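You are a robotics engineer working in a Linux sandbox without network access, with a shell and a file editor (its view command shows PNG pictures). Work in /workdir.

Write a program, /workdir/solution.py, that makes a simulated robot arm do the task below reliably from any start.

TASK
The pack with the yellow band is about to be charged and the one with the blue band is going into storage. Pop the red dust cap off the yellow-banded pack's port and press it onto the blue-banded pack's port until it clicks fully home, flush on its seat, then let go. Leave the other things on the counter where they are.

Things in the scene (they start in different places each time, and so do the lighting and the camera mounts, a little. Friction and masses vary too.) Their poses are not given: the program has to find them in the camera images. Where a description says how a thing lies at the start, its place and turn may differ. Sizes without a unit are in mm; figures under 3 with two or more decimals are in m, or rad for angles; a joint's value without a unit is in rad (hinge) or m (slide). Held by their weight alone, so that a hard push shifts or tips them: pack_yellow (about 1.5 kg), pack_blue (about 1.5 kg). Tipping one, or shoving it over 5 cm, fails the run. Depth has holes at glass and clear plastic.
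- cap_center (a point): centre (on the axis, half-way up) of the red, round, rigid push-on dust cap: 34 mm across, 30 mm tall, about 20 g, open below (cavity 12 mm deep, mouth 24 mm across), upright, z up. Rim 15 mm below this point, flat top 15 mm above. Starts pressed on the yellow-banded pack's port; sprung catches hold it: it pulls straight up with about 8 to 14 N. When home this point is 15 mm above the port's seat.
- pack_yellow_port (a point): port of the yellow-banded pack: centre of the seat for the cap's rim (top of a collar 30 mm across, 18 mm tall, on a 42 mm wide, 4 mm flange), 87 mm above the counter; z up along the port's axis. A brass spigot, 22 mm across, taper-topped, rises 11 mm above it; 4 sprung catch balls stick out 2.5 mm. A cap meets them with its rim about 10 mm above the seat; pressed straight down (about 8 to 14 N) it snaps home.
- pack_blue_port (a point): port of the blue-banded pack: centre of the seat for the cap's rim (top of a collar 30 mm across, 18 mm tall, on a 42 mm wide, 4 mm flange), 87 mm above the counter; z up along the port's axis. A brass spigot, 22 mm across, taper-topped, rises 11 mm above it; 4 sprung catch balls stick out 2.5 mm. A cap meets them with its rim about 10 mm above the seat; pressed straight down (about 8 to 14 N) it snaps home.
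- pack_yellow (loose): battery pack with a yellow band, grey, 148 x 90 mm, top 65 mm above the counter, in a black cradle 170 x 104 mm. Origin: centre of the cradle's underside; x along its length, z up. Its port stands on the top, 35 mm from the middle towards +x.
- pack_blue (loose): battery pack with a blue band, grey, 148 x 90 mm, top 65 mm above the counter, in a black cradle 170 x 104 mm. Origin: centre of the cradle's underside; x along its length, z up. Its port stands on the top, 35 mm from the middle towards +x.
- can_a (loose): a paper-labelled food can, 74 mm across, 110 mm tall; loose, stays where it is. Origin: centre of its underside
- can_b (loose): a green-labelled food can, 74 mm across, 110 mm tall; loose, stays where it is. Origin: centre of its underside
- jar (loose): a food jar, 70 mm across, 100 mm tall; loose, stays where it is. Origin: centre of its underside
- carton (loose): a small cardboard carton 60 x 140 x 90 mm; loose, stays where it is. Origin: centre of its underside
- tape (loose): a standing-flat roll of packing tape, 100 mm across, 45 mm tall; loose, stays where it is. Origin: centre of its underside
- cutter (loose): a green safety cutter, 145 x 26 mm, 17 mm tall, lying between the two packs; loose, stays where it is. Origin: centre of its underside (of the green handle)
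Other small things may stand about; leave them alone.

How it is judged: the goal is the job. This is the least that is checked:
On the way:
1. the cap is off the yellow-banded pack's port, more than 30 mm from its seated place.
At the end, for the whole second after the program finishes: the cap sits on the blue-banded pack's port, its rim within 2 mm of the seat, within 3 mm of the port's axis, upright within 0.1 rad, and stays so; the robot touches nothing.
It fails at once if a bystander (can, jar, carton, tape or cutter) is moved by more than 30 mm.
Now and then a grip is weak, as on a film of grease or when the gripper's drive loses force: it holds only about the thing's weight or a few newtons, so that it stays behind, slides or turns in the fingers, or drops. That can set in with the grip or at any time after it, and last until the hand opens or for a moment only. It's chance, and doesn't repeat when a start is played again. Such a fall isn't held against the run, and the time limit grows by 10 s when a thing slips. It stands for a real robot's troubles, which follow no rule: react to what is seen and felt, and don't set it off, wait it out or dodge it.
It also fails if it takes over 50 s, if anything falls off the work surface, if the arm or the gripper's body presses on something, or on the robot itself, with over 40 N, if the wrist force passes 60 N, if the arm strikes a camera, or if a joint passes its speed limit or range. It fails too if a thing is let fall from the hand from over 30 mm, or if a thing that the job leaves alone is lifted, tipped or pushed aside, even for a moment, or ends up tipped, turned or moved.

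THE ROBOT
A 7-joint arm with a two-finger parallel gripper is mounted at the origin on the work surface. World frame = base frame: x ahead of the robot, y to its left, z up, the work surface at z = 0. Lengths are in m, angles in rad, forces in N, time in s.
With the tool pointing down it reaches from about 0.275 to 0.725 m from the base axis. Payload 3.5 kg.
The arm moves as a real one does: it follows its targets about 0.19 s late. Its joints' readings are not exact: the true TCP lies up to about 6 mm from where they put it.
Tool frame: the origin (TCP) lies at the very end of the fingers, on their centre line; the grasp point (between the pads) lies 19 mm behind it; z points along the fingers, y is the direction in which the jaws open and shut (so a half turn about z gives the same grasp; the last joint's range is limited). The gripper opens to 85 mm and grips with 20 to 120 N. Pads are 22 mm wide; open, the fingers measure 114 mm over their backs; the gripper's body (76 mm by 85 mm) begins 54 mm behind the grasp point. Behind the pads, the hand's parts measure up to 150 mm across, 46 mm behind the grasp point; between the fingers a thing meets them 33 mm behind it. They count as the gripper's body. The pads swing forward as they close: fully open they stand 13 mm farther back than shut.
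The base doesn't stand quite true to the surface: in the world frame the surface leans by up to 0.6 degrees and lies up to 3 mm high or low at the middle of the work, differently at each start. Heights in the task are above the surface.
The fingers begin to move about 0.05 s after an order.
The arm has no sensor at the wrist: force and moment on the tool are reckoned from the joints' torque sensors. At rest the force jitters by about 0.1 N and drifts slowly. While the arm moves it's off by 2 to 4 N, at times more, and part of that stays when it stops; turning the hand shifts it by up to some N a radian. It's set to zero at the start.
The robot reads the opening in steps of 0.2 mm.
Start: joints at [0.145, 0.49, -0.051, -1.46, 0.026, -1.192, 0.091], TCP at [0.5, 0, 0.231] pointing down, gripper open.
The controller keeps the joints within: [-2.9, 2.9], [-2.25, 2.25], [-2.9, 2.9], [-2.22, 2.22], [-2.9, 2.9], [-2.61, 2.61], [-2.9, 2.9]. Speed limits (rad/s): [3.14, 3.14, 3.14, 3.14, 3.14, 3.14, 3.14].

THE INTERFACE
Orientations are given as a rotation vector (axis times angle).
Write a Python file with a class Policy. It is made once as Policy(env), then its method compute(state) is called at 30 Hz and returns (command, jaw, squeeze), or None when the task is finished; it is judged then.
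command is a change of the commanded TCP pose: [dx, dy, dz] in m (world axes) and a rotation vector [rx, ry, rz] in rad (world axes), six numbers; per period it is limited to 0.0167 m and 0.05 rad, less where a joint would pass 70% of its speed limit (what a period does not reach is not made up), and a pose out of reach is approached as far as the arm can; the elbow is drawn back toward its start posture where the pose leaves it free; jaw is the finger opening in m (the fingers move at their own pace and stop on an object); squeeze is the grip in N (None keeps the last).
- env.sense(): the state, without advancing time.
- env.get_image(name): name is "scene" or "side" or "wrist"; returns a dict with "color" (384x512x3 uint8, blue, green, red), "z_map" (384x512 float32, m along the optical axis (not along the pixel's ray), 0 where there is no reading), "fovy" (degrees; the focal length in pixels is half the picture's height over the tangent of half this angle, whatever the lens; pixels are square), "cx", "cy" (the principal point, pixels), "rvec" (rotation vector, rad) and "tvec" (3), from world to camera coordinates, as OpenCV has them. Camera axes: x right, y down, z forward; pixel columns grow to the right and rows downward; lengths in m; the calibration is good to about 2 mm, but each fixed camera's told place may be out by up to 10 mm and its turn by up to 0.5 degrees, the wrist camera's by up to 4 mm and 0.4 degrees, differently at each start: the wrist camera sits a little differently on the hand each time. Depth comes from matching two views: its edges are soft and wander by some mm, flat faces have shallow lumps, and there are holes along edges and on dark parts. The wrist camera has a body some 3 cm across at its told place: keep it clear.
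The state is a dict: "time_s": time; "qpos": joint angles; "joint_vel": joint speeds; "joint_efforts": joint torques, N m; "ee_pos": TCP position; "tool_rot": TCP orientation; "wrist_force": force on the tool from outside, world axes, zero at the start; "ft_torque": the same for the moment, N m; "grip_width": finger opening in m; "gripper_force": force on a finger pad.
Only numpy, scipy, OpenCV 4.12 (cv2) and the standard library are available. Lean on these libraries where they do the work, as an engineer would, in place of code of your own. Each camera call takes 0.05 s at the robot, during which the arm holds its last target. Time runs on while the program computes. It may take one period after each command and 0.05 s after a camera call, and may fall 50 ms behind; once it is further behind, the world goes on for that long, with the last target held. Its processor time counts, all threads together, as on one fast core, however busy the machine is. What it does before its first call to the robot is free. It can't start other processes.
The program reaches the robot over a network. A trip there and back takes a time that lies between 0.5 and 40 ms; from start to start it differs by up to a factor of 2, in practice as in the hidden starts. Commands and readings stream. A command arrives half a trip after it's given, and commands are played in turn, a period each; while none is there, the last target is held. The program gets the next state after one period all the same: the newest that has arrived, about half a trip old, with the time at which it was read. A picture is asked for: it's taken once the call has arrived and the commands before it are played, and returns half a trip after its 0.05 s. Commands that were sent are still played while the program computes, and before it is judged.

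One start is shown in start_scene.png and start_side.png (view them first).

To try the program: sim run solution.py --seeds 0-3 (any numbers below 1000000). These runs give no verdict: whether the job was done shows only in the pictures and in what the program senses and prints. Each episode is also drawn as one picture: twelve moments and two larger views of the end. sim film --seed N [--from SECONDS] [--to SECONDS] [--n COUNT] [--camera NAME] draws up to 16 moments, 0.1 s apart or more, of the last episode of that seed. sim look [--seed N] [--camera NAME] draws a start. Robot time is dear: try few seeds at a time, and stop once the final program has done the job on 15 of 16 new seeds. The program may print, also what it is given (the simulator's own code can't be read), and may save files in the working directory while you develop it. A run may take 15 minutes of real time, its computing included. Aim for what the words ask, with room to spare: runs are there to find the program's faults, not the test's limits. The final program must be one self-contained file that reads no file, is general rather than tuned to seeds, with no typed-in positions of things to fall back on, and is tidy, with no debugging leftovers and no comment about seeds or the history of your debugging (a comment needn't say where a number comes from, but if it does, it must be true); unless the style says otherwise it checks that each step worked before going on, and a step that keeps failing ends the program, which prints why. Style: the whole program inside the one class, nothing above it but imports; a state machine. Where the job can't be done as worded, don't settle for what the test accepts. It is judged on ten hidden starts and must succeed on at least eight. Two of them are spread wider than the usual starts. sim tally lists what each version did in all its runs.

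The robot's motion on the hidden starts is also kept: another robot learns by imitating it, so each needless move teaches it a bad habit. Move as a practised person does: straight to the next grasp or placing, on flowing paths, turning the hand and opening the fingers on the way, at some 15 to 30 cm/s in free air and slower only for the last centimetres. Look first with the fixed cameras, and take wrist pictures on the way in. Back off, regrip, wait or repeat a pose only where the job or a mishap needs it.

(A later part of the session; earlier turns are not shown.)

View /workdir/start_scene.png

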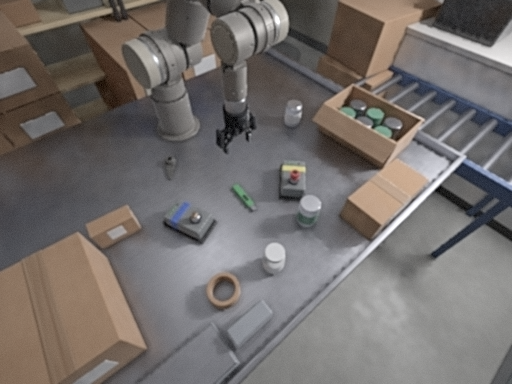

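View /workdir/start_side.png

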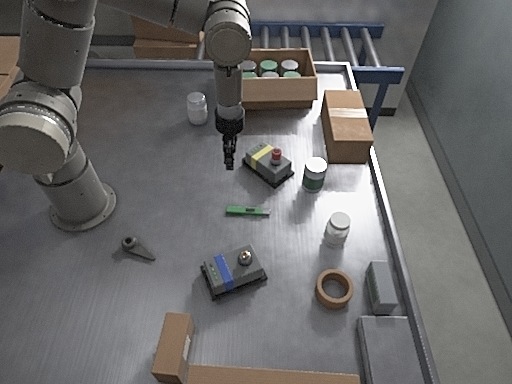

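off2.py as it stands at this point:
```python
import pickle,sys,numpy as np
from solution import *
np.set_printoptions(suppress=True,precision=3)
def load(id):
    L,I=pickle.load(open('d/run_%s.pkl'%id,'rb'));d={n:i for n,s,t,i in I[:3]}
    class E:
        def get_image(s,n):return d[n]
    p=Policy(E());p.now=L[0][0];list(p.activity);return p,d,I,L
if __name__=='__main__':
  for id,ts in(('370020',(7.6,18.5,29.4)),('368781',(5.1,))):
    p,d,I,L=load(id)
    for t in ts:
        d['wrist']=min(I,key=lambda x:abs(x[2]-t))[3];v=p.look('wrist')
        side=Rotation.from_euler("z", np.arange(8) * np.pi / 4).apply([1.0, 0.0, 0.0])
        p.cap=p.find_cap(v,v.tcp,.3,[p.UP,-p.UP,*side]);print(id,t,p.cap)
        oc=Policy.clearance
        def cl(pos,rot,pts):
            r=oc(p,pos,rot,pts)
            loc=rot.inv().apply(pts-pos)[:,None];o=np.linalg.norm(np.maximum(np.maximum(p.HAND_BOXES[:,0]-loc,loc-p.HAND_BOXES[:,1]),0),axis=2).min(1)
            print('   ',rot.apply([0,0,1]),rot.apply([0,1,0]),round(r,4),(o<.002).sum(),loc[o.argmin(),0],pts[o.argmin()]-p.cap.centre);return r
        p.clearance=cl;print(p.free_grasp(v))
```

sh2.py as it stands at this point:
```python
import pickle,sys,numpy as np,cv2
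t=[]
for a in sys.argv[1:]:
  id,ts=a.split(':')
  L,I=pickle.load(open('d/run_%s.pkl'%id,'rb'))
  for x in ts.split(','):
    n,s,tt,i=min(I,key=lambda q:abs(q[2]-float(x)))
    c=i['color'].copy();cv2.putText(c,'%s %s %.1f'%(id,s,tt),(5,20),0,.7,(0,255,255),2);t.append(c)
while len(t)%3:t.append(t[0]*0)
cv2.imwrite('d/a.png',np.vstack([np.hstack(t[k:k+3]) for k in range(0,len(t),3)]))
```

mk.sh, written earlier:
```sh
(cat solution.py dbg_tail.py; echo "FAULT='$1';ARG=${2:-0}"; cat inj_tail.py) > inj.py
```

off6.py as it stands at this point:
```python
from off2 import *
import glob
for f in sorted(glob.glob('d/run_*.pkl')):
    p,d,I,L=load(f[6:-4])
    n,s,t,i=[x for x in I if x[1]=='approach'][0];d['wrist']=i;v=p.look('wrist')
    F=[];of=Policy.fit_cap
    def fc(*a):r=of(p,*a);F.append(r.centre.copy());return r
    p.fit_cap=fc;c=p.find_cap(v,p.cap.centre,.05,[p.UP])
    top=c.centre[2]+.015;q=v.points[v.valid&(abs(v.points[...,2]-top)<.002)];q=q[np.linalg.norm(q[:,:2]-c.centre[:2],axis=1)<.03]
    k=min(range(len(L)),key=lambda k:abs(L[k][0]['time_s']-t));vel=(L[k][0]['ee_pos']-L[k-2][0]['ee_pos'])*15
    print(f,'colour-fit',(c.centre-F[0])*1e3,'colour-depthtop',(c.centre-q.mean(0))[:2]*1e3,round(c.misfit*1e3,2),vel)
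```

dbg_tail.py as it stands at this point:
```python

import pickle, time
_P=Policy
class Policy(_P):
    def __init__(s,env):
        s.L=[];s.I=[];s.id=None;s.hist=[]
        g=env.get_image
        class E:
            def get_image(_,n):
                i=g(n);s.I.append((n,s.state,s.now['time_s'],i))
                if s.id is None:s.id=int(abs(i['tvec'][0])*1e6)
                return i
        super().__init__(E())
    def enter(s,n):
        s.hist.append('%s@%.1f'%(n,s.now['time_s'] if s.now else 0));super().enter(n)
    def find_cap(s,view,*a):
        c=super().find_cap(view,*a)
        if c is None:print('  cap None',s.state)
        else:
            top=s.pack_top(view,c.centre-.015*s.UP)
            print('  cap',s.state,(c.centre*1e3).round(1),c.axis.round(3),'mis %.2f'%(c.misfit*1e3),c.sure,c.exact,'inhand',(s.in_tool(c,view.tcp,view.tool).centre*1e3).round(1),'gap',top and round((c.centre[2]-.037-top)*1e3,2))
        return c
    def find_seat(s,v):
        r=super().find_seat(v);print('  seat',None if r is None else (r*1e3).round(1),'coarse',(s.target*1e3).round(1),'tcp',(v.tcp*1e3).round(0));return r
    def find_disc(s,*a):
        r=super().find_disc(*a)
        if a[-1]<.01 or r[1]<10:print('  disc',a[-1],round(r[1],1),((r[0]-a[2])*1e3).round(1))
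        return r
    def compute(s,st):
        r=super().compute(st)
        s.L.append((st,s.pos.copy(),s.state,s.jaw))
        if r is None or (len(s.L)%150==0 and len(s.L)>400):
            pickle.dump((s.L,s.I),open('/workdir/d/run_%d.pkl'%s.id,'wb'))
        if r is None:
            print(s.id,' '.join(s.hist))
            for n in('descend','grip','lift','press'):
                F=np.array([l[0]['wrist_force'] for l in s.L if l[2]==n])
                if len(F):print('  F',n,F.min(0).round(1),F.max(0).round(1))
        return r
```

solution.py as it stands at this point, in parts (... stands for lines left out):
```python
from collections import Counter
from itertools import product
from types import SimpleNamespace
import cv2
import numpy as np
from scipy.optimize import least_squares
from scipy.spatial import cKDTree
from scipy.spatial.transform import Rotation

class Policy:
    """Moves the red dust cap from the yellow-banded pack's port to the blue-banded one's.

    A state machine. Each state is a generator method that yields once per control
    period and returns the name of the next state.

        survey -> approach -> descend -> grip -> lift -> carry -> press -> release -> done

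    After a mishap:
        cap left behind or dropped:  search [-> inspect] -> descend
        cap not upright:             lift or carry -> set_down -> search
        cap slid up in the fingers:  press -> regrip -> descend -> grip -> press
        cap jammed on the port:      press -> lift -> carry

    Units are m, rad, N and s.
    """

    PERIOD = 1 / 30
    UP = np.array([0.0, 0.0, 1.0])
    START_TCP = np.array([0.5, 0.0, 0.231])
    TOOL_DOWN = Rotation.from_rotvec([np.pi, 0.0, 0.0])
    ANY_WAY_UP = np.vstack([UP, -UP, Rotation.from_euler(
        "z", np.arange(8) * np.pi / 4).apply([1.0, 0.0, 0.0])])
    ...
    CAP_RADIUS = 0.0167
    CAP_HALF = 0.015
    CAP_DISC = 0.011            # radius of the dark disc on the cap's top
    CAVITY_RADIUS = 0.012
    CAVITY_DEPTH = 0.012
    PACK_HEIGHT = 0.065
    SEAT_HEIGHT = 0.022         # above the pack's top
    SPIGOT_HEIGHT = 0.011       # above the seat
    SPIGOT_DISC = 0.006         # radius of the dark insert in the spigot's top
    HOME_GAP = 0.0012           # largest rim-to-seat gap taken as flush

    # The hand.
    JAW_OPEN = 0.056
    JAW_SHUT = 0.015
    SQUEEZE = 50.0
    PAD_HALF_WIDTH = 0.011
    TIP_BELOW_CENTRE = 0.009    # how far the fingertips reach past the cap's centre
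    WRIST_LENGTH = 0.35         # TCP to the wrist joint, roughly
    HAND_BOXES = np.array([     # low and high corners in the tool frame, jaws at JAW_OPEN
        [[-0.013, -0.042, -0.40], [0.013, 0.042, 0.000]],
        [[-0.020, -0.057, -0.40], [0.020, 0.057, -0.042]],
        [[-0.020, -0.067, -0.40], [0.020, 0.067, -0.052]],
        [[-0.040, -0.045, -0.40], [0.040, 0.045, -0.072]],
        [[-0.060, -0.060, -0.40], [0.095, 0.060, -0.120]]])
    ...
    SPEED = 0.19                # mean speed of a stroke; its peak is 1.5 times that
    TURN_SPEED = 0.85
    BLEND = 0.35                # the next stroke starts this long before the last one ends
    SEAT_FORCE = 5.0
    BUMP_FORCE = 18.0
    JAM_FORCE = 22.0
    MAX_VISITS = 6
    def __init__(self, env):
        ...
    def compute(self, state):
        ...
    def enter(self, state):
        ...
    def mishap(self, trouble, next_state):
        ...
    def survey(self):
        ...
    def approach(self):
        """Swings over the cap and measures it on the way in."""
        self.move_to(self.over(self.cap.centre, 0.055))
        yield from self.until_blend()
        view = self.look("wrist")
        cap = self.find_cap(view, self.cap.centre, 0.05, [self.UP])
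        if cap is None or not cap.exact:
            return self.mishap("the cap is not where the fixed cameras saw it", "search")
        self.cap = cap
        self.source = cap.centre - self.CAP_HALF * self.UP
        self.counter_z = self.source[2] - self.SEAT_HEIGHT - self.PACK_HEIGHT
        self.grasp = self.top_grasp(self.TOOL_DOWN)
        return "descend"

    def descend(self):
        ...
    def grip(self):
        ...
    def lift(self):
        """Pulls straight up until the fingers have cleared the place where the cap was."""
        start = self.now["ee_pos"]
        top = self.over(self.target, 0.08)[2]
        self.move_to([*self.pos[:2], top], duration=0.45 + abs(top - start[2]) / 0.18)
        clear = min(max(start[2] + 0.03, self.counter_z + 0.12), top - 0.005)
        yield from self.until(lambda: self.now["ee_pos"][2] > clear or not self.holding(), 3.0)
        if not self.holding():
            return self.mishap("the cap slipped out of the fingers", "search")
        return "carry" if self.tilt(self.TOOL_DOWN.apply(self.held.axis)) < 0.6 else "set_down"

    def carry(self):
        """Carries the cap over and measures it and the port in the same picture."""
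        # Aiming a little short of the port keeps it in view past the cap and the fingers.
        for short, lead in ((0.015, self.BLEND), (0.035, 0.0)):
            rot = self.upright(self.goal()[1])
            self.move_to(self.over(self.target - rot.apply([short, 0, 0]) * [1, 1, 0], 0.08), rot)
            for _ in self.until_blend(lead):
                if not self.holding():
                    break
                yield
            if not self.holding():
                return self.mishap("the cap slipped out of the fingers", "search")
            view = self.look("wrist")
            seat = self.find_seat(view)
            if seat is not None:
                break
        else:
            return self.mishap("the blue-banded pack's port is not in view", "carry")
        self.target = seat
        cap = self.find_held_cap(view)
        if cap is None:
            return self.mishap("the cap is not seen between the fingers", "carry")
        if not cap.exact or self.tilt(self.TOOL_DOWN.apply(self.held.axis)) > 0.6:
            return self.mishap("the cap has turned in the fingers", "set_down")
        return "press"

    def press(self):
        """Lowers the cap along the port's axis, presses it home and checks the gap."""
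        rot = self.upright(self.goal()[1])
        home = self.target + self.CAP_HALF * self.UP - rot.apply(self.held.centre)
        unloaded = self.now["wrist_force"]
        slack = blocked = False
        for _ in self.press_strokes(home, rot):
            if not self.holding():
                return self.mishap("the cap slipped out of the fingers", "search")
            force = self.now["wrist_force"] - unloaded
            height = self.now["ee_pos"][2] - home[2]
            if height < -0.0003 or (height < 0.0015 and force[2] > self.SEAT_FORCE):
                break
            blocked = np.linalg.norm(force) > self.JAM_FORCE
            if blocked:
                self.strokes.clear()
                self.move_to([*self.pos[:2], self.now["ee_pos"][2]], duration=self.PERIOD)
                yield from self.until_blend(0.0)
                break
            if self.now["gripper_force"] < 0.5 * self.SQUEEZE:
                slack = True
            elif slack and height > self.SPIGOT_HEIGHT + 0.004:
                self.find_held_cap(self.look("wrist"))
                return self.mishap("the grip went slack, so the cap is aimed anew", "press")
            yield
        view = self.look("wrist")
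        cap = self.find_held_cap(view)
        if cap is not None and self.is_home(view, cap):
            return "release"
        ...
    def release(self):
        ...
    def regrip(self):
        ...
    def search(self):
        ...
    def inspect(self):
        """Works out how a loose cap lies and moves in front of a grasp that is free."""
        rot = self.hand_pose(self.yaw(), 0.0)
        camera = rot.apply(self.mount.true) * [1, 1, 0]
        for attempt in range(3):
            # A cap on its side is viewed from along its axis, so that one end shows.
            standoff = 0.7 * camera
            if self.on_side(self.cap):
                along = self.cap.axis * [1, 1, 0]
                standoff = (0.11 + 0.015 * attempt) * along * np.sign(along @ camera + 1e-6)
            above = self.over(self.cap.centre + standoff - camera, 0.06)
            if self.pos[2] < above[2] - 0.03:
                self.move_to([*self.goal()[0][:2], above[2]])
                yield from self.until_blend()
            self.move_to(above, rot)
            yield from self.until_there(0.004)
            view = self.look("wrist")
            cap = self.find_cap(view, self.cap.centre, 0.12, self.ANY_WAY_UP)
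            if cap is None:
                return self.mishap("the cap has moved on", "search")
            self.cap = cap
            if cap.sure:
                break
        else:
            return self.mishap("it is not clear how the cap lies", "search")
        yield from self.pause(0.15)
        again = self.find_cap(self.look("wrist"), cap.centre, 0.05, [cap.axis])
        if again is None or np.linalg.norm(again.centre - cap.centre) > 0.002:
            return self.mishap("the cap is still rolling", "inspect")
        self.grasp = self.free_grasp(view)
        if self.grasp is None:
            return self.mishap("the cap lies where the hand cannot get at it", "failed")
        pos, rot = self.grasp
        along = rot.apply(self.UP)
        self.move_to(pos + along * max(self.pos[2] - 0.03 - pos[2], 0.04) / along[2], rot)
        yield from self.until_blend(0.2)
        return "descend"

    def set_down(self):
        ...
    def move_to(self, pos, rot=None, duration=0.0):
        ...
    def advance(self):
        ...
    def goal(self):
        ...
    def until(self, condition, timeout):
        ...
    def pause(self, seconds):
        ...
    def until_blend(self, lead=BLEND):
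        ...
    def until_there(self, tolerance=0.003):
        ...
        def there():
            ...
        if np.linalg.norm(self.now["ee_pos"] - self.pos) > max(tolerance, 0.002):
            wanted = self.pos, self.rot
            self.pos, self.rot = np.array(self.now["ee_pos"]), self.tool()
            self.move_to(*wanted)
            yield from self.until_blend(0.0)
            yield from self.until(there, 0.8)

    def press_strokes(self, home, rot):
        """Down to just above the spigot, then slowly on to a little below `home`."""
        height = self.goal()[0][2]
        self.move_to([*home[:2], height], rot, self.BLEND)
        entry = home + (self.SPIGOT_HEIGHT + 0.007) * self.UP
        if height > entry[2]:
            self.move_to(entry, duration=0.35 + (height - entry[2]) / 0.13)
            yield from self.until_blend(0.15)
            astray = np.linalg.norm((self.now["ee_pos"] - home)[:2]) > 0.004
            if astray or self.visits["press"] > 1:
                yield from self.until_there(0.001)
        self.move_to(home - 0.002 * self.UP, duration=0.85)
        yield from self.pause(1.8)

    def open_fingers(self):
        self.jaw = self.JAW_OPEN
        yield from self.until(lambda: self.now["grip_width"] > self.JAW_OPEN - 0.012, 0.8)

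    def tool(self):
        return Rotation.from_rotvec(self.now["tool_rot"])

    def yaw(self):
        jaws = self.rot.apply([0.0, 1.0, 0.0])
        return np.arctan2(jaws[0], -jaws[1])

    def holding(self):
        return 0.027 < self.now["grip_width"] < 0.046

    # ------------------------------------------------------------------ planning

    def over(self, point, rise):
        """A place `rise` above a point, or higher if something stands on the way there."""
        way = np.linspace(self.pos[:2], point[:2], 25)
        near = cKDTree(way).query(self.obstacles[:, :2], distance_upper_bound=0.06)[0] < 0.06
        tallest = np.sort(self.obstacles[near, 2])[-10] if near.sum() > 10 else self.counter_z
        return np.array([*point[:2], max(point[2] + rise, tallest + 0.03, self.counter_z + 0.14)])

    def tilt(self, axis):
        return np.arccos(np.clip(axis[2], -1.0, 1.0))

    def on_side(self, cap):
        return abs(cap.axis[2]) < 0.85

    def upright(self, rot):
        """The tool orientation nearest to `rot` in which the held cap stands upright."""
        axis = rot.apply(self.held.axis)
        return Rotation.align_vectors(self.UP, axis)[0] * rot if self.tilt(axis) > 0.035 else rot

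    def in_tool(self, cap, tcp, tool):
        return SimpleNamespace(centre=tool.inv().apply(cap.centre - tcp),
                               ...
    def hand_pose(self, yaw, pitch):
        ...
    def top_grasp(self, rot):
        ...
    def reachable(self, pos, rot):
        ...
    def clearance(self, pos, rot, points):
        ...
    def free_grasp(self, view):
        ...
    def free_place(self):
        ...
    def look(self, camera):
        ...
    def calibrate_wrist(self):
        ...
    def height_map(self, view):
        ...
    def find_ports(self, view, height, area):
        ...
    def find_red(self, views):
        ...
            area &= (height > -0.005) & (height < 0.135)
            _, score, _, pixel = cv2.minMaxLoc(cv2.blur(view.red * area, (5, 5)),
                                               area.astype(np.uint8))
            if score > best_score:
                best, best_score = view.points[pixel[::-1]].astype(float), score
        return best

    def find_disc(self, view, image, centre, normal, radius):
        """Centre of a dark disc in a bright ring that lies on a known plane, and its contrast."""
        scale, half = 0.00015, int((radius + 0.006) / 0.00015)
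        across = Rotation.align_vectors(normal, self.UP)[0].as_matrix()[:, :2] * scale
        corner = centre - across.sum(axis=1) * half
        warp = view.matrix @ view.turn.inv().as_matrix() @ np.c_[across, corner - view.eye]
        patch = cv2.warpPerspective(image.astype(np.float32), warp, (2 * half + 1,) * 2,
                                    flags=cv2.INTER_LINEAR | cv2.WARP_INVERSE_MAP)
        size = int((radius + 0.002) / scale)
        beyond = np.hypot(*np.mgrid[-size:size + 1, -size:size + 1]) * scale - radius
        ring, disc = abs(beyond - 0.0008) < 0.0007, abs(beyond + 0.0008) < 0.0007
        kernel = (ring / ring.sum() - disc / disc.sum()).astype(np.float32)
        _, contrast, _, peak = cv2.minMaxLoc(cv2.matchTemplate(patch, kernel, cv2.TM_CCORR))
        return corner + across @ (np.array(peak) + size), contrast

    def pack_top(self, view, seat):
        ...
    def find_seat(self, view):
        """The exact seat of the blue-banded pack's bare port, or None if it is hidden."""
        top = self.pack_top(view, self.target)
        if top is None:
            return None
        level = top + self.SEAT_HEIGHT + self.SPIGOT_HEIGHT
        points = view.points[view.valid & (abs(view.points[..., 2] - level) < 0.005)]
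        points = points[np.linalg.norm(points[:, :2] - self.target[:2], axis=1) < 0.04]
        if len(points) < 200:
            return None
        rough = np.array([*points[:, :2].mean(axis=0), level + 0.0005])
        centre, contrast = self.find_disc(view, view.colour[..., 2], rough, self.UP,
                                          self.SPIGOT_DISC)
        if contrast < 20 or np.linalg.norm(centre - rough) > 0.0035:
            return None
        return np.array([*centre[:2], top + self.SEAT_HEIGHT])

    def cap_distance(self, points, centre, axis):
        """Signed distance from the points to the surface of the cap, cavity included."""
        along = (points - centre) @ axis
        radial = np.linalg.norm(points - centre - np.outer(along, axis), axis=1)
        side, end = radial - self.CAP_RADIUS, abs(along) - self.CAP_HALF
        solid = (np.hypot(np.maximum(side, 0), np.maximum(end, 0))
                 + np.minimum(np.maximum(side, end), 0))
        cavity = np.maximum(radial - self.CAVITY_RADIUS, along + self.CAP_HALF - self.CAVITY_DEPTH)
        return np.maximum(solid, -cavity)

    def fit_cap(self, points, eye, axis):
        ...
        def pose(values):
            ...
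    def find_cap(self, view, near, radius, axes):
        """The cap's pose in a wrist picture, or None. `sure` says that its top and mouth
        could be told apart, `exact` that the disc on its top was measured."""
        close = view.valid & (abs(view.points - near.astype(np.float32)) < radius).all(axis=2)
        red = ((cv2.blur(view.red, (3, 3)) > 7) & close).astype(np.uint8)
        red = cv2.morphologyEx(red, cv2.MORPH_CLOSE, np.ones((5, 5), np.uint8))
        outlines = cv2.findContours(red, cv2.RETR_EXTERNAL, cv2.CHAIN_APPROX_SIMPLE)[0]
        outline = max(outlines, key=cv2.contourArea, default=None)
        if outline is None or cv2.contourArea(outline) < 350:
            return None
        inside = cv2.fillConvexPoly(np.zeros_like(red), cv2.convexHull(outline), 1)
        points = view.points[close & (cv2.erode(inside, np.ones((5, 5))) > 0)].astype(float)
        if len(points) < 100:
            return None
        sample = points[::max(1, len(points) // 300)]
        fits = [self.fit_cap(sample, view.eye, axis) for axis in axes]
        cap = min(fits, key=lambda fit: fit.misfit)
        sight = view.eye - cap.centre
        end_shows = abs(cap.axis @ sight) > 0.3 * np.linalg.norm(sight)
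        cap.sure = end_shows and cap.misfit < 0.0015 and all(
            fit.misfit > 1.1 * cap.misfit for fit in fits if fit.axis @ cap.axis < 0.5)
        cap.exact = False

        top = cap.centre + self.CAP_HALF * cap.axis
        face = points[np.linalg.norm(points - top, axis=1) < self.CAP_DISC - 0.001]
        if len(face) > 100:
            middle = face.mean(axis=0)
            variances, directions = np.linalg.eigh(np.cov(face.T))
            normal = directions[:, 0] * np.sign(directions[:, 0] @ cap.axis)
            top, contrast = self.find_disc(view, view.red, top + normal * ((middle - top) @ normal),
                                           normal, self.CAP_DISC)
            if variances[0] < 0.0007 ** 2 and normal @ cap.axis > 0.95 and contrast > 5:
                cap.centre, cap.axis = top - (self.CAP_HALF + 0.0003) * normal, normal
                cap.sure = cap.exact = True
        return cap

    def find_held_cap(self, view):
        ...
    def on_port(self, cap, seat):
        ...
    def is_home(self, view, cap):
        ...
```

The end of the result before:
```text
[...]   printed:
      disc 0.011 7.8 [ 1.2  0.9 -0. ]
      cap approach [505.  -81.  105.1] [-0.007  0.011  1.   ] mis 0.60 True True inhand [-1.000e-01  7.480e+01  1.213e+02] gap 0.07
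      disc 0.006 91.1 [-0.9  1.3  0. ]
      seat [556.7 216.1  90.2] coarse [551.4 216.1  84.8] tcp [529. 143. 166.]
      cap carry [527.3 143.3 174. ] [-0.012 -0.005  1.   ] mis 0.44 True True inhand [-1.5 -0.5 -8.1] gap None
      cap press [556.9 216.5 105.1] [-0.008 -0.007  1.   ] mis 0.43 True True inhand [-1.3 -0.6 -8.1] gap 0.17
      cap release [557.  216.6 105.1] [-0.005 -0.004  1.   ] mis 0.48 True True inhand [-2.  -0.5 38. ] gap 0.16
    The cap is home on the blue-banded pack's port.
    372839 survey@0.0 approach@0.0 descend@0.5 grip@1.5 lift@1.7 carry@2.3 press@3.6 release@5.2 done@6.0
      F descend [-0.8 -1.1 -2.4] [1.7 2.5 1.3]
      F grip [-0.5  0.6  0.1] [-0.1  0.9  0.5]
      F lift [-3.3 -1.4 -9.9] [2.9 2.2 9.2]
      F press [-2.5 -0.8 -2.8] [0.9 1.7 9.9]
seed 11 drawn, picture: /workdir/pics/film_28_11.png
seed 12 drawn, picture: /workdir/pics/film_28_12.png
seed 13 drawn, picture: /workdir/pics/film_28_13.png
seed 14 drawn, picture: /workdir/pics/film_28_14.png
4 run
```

```bash
cd /workdir; python3 - <<'E'
s=open('solution.py').read()
def rep(a,b):
    global s
    assert s.count(a)==1,a
    s=s.replace(a,b)
rep('''normal, radius):
        """Centre of a dark disc in a bright ring that lies on a known plane, and its contrast."""
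''','''normal, radius, near_side=False):
        """Centre of a dark disc in a bright ring that lies on a known plane, and its contrast.
        With `near_side`, only the part of the outline that faces the camera is used."""
''')
rep('''        beyond = np.hypot(*np.mgrid[-size:size + 1, -size:size + 1]) * scale - radius
''','''        v, u = np.mgrid[-size:size + 1, -size:size + 1]
        beyond = np.hypot(u, v) * scale - radius
        if near_side:
            toward = (view.eye - centre) @ across
            beyond[u * toward[0] + v * toward[1] < 0.2 * np.hypot(u, v) * np.hypot(*toward)] = 1.0
''')
rep('''    def cap_distance(self''','''    def refine_seat(self, view):
        """The seat again, from the flange's outline, which shows beside the lowered cap."""
        base = self.target - self.SEAT_HEIGHT * self.UP
        centre, contrast = self.find_disc(view, view.colour[..., 1], base, self.UP,
                                          self.FLANGE_RADIUS, near_side=True)
        if contrast > 10 and np.linalg.norm(centre - base) < 0.003:
            self.target = centre + self.SEAT_HEIGHT * self.UP

    def cap_distance(self''')
rep('''    SPIGOT_HEIGHT =''','''    FLANGE_RADIUS = 0.021
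    SPIGOT_HEIGHT =''')
rep('''        points = view.points[close & (cv2.erode(inside, np.ones((5, 5))) > 0)].astype(float)
        if len(points) < 100:
            return None
''','''        points = view.points[view.solid & (cv2.erode(inside, np.ones((5, 5))) > 0)].astype(float)
        if len(points) < 100:
            return None
        points = points[np.linalg.norm(points - np.median(points, axis=0), axis=1) < 0.035]
''')
open('solution.py','w').write(s)
E
cat > off7.py <<'E'
from off2 import *
import glob
for f in sorted(glob.glob('d/run_*.pkl')):
    p,d,I,L=load(f[6:-4]);o=[]
    for st in('carry','press'):
        n,s,t,i=[x for x in I if x[1]==st][-1];d['wrist']=i;v=p.look('wrist')
        if st=='carry':seat=p.find_seat(v)
        else:
            c=p.find_cap(v,p.target,.06,[p.UP]);seat=c.centre-.015*p.UP;seat[2]=p.pack_top(v,seat)+.022
        base=seat-.022*p.UP
        c,k=p.find_disc(v,v.colour[...,1],base+[.001,-.001,0],p.UP,.021,True);o+=[(c-base)[:2]*1e3,round(k)]
    print(f,*o)
p,d,I,L=load('339242')
for n,s,t,i in I[3:5]:
    d['wrist']=i;v=p.look('wrist');print(p.find_cap(v,p.cap.centre,.05,[p.UP]))
E
python3 off7.py; python3 sh2.py 339242:0.7,1.0,8.5
```

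View /workdir/d/a.png

```text
d/run_322386.pkl [ 0.25 -0.85] 44 [-0.05  0.05] 52
d/run_324562.pkl [-0.05 -1.3 ] 24 [0.7 0.2] 32
d/run_336011.pkl [-0.5  -0.25] 37 [0.1 0.2] 46
d/run_339242.pkl [ 0.1 -0.4] 19 [ 0.25 -0.7 ] 32
d/run_346225.pkl [0.25 0.05] 40 [ 0.1  -0.25] 46
d/run_346787.pkl [0.4 0.2] 40 [ 1.15 -0.1 ] 42
d/run_347529.pkl [-0.05 -0.1 ] 48 [-0.8 -1.3] 42
d/run_352087.pkl [-0.05  0.05] 45 [-0.2  -0.55] 44
d/run_361539.pkl [-0.2  0.2] 45 [-0.2  -0.55] 53
d/run_368781.pkl [0.4  0.35] 22 [ 0.7  -0.25] 30
d/run_370020.pkl [ 0.1 -0.4] 42 [0.55 0.2 ] 53
d/run_372839.pkl [ 0.1 -0.1] 30 [-0.05 -0.55] 44
d/run_375329.pkl [-1.1 -0.4] 31 [-0.5 -0.1] 41
d/run_378067.pkl [-0.05 -0.4 ] 21 [-1.25 -0.7 ] 31
d/run_394387.pkl [0.25 0.35] 28 [-1.25 -0.1 ] 38
namespace(centre=array([ 0.445, -0.115,  0.107]), axis=array([-0.008,  0.005,  1.   ]), misfit=np.float64(0.0005116370085500311), sure=True, exact=True)
namespace(centre=array([ 0.445, -0.115,  0.107]), axis=array([-0.011, -0.004,  1.   ]), misfit=np.float64(0.00048405512500174116), sure=True, exact=True)
```

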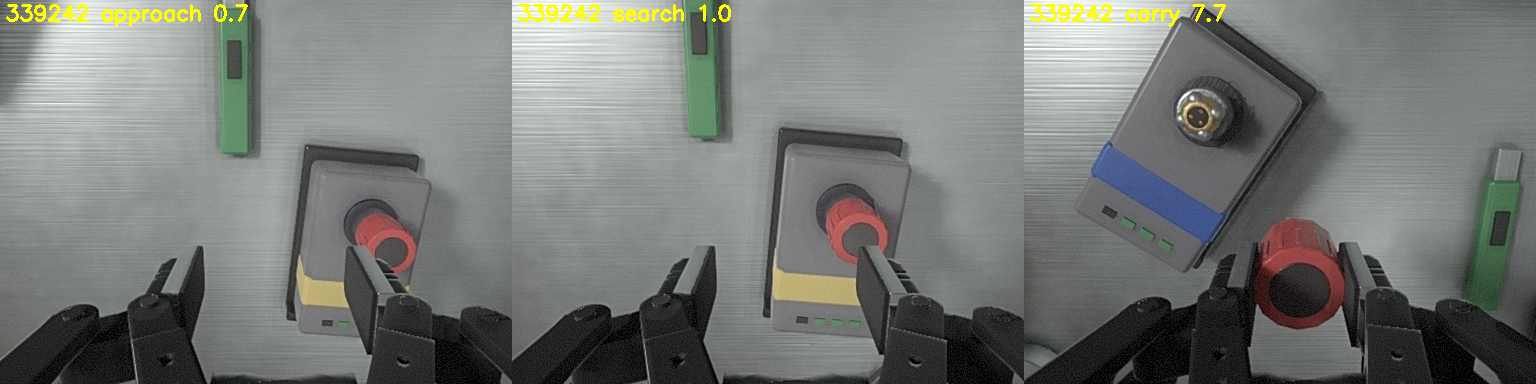

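```bash
cd /workdir; python3 - <<'E'
s=open('solution.py').read()
def rep(a,b):
    global s
    assert s.count(a)==1,a
    s=s.replace(a,b)
rep('''        yield from self.until_blend()
        view = self.look("wrist")
        cap = self.find_cap(view, self.cap.centre, 0.05, [self.UP])
        if cap is None or not cap.exact:
''','''        for lead in (self.BLEND, 0.0):      # a finger may hide it in the first picture
            yield from self.until_blend(lead)
            cap = self.find_cap(self.look("wrist"), self.cap.centre, 0.05, [self.UP])
            if cap is not None and cap.exact:
                break
        else:
''')
a=s.index('    def carry(self):');b=s.index('        view = self.look("wrist")\n        cap = self.find_held_cap(view)\n        if cap is not None and self.is_home')
s=s[:a]+'''    def carry(self):
        """Carries the cap over and measures it and the port in the same picture."""
        # Aiming a little short of the port keeps it in view past the cap and the fingers.
        for short, lead in ((0.015, self.BLEND), (0.035, 0.0)):
            rot = self.upright(self.goal()[1])
            self.move_to(self.over(self.target - rot.apply([short, 0, 0]) * [1, 1, 0], 0.08), rot)
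            if not (yield from self.while_holding(self.until_blend(lead))):
                return self.mishap("the cap slipped out of the fingers", "search")
            view = self.look("wrist")
            seat = self.find_seat(view)
            if seat is not None:
                break
        else:
            return self.mishap("the blue-banded pack's port is not in view", "carry")
        self.target = seat
        return (yield from self.check_hold(view, "lower"))

    def lower(self):
        """Lowers the cap to just above the spigot and measures both again, closer and slower."""
        home, rot = self.home_pose()
        height = self.goal()[0][2]
        self.move_to([*home[:2], height], rot, self.BLEND)
        entry = home + self.ENTRY_HEIGHT * self.UP
        self.move_to(entry, duration=0.35 + abs(height - entry[2]) / 0.13)
        if not (yield from self.while_holding(self.until_blend(0.2))):
            return self.mishap("the cap slipped out of the fingers", "search")
        view = self.look("wrist")
        self.refine_seat(view)
        return (yield from self.check_hold(view, "press"))

    def press(self):
        """Presses the cap down the port's axis until it meets the seat, and checks the gap."""
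        home, rot = self.home_pose()
        unloaded = self.now["wrist_force"]
        blocked = False
        for _ in self.press_strokes(home, rot):
            if not self.holding():
                return self.mishap("the cap slipped out of the fingers", "search")
            force = self.now["wrist_force"] - unloaded
            height = self.now["ee_pos"][2] - home[2]
            if height < -0.0003 or (height < 0.0015 and force[2] > self.SEAT_FORCE):
                break
            blocked = np.linalg.norm(force) > self.JAM_FORCE
            if blocked:
                self.strokes.clear()
                self.move_to([*self.pos[:2], self.now["ee_pos"][2]], duration=self.PERIOD)
                yield from self.until_blend(0.0)
                break
            yield
'''+s[b:]
a=s.index('    def press_strokes');b=s.index('    def open_fingers')
s=s[:a]+'''    def press_strokes(self, home, rot):
        """A last correction above the spigot, then slowly down to a little below `home`."""
        self.move_to([*home[:2], min(home[2] + self.ENTRY_HEIGHT, self.pos[2])], rot, 0.2)
        yield from self.until_blend(0.14)
        astray = np.linalg.norm((self.now["ee_pos"] - home)[:2]) > 0.005
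        if astray or self.visits["lower"] > 1:
            yield from self.until_there(0.001)
        self.move_to(home - 0.002 * self.UP, duration=0.85)
        yield from self.pause(1.8)

    def while_holding(self, waiting):
        """Runs a wait, cut short if the cap is lost; returns whether it is still held."""
        for _ in waiting:
            if not self.holding():
                break
            yield
        return self.holding()

    def check_hold(self, view, next_state):
        """Names `next_state` if the picture shows the cap fit to be pressed on."""
        cap = self.find_held_cap(view)
        if cap is not None and cap.exact and self.is_pressable():
            return next_state
        self.strokes.clear()
        if not (yield from self.while_holding(self.pause(0.3))):
            return self.mishap("the cap slipped out of the fingers", "search")
        if cap is not None and not self.is_pressable():
            return self.mishap("the cap has turned in the fingers", "lift")
        return self.mishap("the cap is not seen clearly between the fingers", "lift")

'''+s[b:]
rep('''        return "carry" if self.tilt(self.TOOL_DOWN.apply(self.held.axis)) < 0.6 else "set_down"
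''','''        return "carry" if self.is_pressable() else "set_down"
''')
rep('''    def upright(self, rot):
''','''    def is_pressable(self):
        """Whether a modest lean of the hand would stand the held cap upright."""
        return self.tilt(-self.held.axis) < 0.6

    def home_pose(self):
        """The TCP pose in which the held cap is home on the blue-banded pack's port."""
        rot = self.upright(self.goal()[1])
        return self.target + self.CAP_HALF * self.UP - rot.apply(self.held.centre), rot

    def upright(self, rot):
''')
rep('''    HOME_GAP =''','''    ENTRY_HEIGHT = 0.018        # rim above the seat where the slow press begins
    HOME_GAP =''')
rep('''lift -> carry -> press -> release -> done''','''lift -> carry -> lower -> press -> release''')
rep('''lift or carry -> set_down -> search''','''lift -> set_down -> inspect -> descend''')
rep("contrast > 5:","contrast > 3.5:")
rep("contrast < 20","contrast < 15")
open('solution.py','w').write(s)
t=open('dbg_tail.py').read()
t=t.replace("if a[-1]<.01 or r[1]<10:print('  disc',a[-1],","if a[-1]!=.011 or r[1]<7:print('  disc',a[-1],").replace("def find_disc(s,*a):","def find_disc(s,*a,**k):").replace("find_disc(*a)","find_disc(*a,**k)")
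open('dbg_tail.py','w').write(t)
E
cat solution.py dbg_tail.py > dbg.py; sim run dbg.py --seeds 11,13,15,16; sh mk.sh turn 0.35; sim run inj.py --seeds 17; sh mk.sh jam 0.006; sim run inj.py --seeds 18
```

```text
seed 11: ran (9.57 s)
  peaks (forces smoothed over 0.04 s; joint_speed as a share of its limit): {'wrist_N': 16.72, 'joint_speed': 0.19}
  printed:
      disc 0.011 5.9 [ 1.1  1.9 -0. ]
      cap approach [630.4 211.2 101.3] [-0.006  0.012  1.   ] mis 0.56 True True inhand [ 47.  -76.4  79.1] gap 0.09
      disc 0.006 31.8 [-1.5 -2.1  0. ]
      seat [ 421.5 -237.7   86.3] coarse [ 421.3 -240.    88.1] tcp [ 430. -195.  171.]
      cap carry [ 428.9 -194.5  178.6] [-0.015  0.001  1.   ] mis 0.42 True True inhand [-1.  -0.3 -8.1] gap None
      disc 0.021 30.5 [0.8 0.3 0. ]
      cap lower [ 422.3 -237.7  146.2] [-0.01   0.005  1.   ] mis 0.48 True True inhand [-1.1 -0.1 -8.1] gap None
      cap press [ 422.3 -237.   101. ] [-0.011  0.007  1.   ] mis 0.45 True True inhand [-1.  -0.1 -8.1] gap 0.13
      cap release [ 421.  -236.3  101.2] [-0.012  0.012  1.   ] mis 0.48 True True inhand [-3.1 -1.5 37.7] gap 0.12
    The cap is home on the blue-banded pack's port.
    324562 survey@0.0 approach@0.0 descend@1.2 grip@2.3 lift@2.6 carry@3.2 lower@5.5 press@6.2 release@7.3 done@8.2
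      F descend [-1.1 -2.  -0.8] [1.3 0.7 2.3]
      F grip [ 0.7 -0.7  1.6] [ 1.  -0.4  2.4]
      F lift [-0.7 -2.8 -8.8] [ 5.7 -0.   7.6]
      F press [-2.5 -0.8 -2. ] [ 0.2  5.2 11.7]
seed 13: ran (8.25 s)
  peaks (forces smoothed over 0.04 s; joint_speed as a share of its limit): {'wrist_N': 10.72, 'joint_speed': 0.23}
  printed:
      disc 0.011 6.5 [-1.   0.3 -0. ]
      cap approach [ 444.9 -114.9  107.1] [-0.008  0.005  1.   ] mis 0.51 True True inhand [-37.4  79.7 100.6] gap 0.12
      disc 0.006 89.7 [-0.5  1.   0. ]
      seat [667.4 215.6  92.9] coarse [662.2 215.6  86.6] tcp [614. 164. 165.]
      cap carry [614.3 163.9 173.2] [-0.002  0.002  1.   ] mis 0.45 True True inhand [ 0.  -0.3 -7.8] gap None
      disc 0.021 27.6 [-0.1 -0.6  0. ]
      cap lower [661.9 217.  148.2] [ 0.    -0.001  1.   ] mis 0.46 True True inhand [-0.  -0.4 -7.8] gap None
      cap press [667.4 214.9 108.1] [ 0.002 -0.003  1.   ] mis 0.46 True True inhand [-0.1 -0.3 -7.8] gap 0.25
      cap release [667.5 215.9 108.1] [-0.006 -0.012  1.   ] mis 0.49 True True inhand [-0.8 -0.9 38. ] gap 0.34
    The cap is home on the blue-banded pack's port.
    339242 survey@0.0 approach@0.0 descend@0.7 grip@1.7 lift@2.0 carry@2.6 lower@4.3 press@4.9 release@6.0 done@6.9
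      F descend [-0.3 -0.4 -0.2] [2.  1.9 2. ]
      F grip [0.9 1.  0.3] [ 1.4  2.7 19.5]
      F lift [-0.4 -1.3 -9. ] [ 4.9  1.7 10. ]
      F press [-0.9  0.2 -0.1] [2.9 2.6 8.9]
seed 15: ran (8.67 s)
  peaks (forces smoothed over 0.04 s; joint_speed as a share of its limit): {'wrist_N': 16.77, 'joint_speed': 0.19}
  printed:
      disc 0.011 5.4 [0.7 1.8 0.1]
      cap approach [493.  232.8 107.7] [-0.002 -0.029  1.   ] mis 0.51 True True inhand [ -3.2 -98.4  74.4] gap 0.2
      disc 0.006 24.4 [-1.2 -2.4  0. ]
      seat [ 469.1 -167.6   88.4] coarse [ 468.5 -164.    78.7] tcp [ 459. -103.  160.]
      cap carry [ 458.6 -102.1  167.5] [ 0.006 -0.011  1.   ] mis 0.45 True True inhand [-0.8 -0.7 -7.1] gap None
      disc 0.021 28.0 [0.6 0.9 0. ]
      cap lower [ 466.8 -164.2  145.5] [ 0.006 -0.021  1.   ] mis 0.44 True True inhand [-0.8 -0.8 -7.1] gap None
      cap press [ 470.2 -166.9  103.7] [ 0.003 -0.011  1.   ] mis 0.46 True True inhand [-0.6 -0.7 -7.2] gap 0.23
      cap release [ 469.2 -166.6  103.9] [-0.   -0.01  1.  ] mis 0.50 True True inhand [-2.3 -0.8 37.9] gap 0.2
    The cap is home on the blue-banded pack's port.
    383317 survey@0.0 approach@0.0 descend@1.1 grip@2.1 lift@2.4 carry@3.0 lower@4.8 press@5.4 release@6.4 done@7.3
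      F descend [-1.3 -0.2  0.5] [0.6 1.3 2.7]
      F grip [-2.3 -2.1  1.9] [-1.2  0.6 21.9]
      F lift [-2.4 -1.3 -8.4] [ 2.3  0.3 12.2]
      F press [-3.7 -1.  -0.6] [-0.4  2.   9.9]
seed 16: ran (8.78 s)
  peaks (forces smoothed over 0.04 s; joint_speed as a share of its limit): {'wrist_N': 10.36, 'joint_speed': 0.19}
  printed:
      cap approach [ 616.4 -219.5  111.7] [-0.     0.012  1.   ] mis 0.51 True True inhand [33.6 67.6 68.6] gap 0.17
      disc 0.006 96.3 [-1.   1.2  0. ]
      seat [687.7 163.6  94.9] coarse [690.1 161.5  88.7] tcp [665. 100. 170.]
      cap carry [664.2 100.8 177.5] [0.003 0.    1.   ] mis 0.45 True True inhand [-0.8 -0.4 -7.7] gap None
      disc 0.021 45.2 [0. 0. 0.]
      cap lower [685.  161.8 152.8] [0.003 0.008 1.   ] mis 0.48 True True inhand [-0.8 -0.3 -7.6] gap None
      cap press [688.  163.8 110.1] [-0.001  0.005  1.   ] mis 0.47 True True inhand [-0.6 -0.4 -7.7] gap 0.23
      cap release [688.5 163.9 110.1] [-0.008 -0.003  1.   ] mis 0.50 True True inhand [-1.  -0.1 38.1] gap 0.18
    The cap is home on the blue-banded pack's port.
    379411 survey@0.0 approach@0.0 descend@1.2 grip@2.3 lift@2.5 carry@3.1 lower@4.8 press@5.4 release@6.5 done@7.4
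      F descend [-2.1 -2.1 -0.7] [0.7 0.7 1.5]
      F grip [-0.5 -0.6  0.7] [ 0.3  2.3 18.9]
      F lift [ -1.8  -3.8 -11.3] [ 3.3  1.3 11.1]
      F press [-3.4 -0.8 -2. ] [0.5 1.6 9.7]
seed 11 drawn, picture: /workdir/pics/film_32_11.png
seed 13 drawn, picture: /workdir/pics/film_32_13.png
seed 15 drawn, picture: /workdir/pics/film_32_15.png
seed 16 drawn, picture: /workdir/pics/film_32_16.png
4 run
seed 17: ran (8.23 s)
  peaks (forces smoothed over 0.04 s; joint_speed as a share of its limit): {'wrist_N': 15.97, 'joint_speed': 0.62}
  printed:
      cap approach [491.7  86.2 109.2] [ 0.    -0.016  1.   ] mis 0.52 True True inhand [-10.  -80.3 116.1] gap 0.12
      disc 0.006 73.7 [-1.2 -1.4  0. ]
      seat [ 510.2 -166.6   92.4] coarse [ 510.8 -167.6   87.8] tcp [496. -85. 169.]
      cap carry [495.7 -84.4 177.4] [ 0.326 -0.004  0.945] mis 0.52 True True inhand [ 0.1 -0.3 -8.1] gap None
      disc 0.021 39.6 [ 0.  -0.8  0. ]
      cap lower [ 507.7 -164.8  150.9] [0.038 0.    0.999] mis 0.51 True True inhand [-0.2 -0.1 -8.2] gap None
      cap press [ 510.2 -167.2  107.4] [-0.006 -0.006  1.   ] mis 0.49 True True inhand [-0.1 -0.4 -8.3] gap 0.15
      cap release [ 509.2 -167.   107.5] [-0.019  0.003  1.   ] mis 0.53 True True inhand [-16.6  -0.8  34. ] gap 0.17
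    The cap is home on the blue-banded pack's port.
    353959 survey@0.0 approach@0.0 descend@0.4 grip@2.4 lift@2.7 carry@3.3 lower@4.3 press@5.0 release@6.0 done@6.9
      F descend [-0.6 -2.  -0.9] [3.1 2.2 2.3]
      F grip [-5.   1.3  0.7] [ 1.2  2.4 17.5]
      F lift [-2.   0.1 -9.6] [3.8 2.6 8.9]
      F press [-2.7 -0.4 -1.6] [ 0.7  2.4 11. ]
seed 17 drawn, picture: /workdir/pics/film_33_17.png
1 run
seed 18: ran (14.13 s)
  peaks (forces smoothed over 0.04 s; joint_speed as a share of its limit): {'wrist_N': 29.36, 'joint_speed': 0.2}
  printed:
      cap approach [ 597.5 -140.3  110.5] [-0.01   0.001  1.   ] mis 0.56 True True inhand [53.4 80.4 86.2] gap 0.06
    2.7 s, lift: the cap slipped out of the fingers
      cap search [ 596.5 -139.8  110.5] [-0.016  0.001  1.   ] mis 0.48 True True inhand [-1.1 -0.4 39.3] gap 0.01
      disc 0.006 53.7 [-2.1  3.1  0. ]
      seat None coarse [504.  142.2  86.8] tcp [517.  73. 168.]
      disc 0.006 66.8 [-1.4  1.2  0. ]
      seat [497.5 146.4  94.4] coarse [504.  142.2  86.8] tcp [482. 135. 168.]
      cap carry [481.5 135.  175.9] [-0.016  0.001  1.   ] mis 0.48 True True inhand [-0.4 -0.4 -7.7] gap None
      disc 0.021 45.4 [ 0.9 -0.9  0. ]
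      cap lower [494.2 146.  151.2] [-0.006 -0.002  1.   ] mis 0.45 True True inhand [-0.6 -0.4 -7.7] gap None
      cap press [507.3 148.4 119.1] [0.073 0.005 0.997] mis 0.46 True True inhand [-1.1 -0.4 -8.4] gap 9.74
    8.4 s, press: the cap did not go onto the port
      disc 0.006 16.2 [-1.3 -3.3  0. ]
      seat None coarse [504.4 148.5  94.4] tcp [505. 149. 144.]
      disc 0.006 64.8 [-1.2  0.4  0. ]
      seat [497.3 146.1  94.4] coarse [504.4 148.5  94.4] tcp [486. 149. 174.]
      cap carry [485.1 148.9 181.9] [-0.012  0.014  1.   ] mis 0.49 True True inhand [-0.9 -0.3 -8.5] gap None
      disc 0.021 44.5 [ 1.1 -0.8  0. ]
      cap lower [496.  145.7 152.5] [-0.001  0.001  1.   ] mis 0.48 True True inhand [-1.  -0.4 -8.5] gap None
      cap press [498.6 145.2 109.5] [-0.01  -0.004  1.   ] mis 0.45 True True inhand [-0.8 -0.4 -8.5] gap 0.11
      cap release [497.6 146.1 109.5] [-0.021 -0.008  1.   ] mis 0.49 True True inhand [-4.3  0.1 37.1] gap 0.06
    The cap is home on the blue-banded pack's port.
    344338 survey@0.0 approach@0.0 descend@0.8 grip@1.9 lift@2.1 search@2.7 descend@3.0 grip@3.9 lift@4.2 carry@4.8 lower@6.5 press@7.1 lift@8.4 carry@9.1 lower@9.5 press@10.2 release@11.9 done@12.8
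      F descend [-1.  -1.7 -1.3] [1.2 0.8 2.1]
      F grip [-1.1 -1.   0.2] [ 0.2  1.3 18.7]
      F lift [-1.5 -3.3 -8.6] [ 4.7  0.4 31.9]
      F press [-4.3 -1.6 -2.4] [ 0.6  1.4 26.2]
seed 18 drawn, picture: /workdir/pics/film_34_18.png
1 run
```

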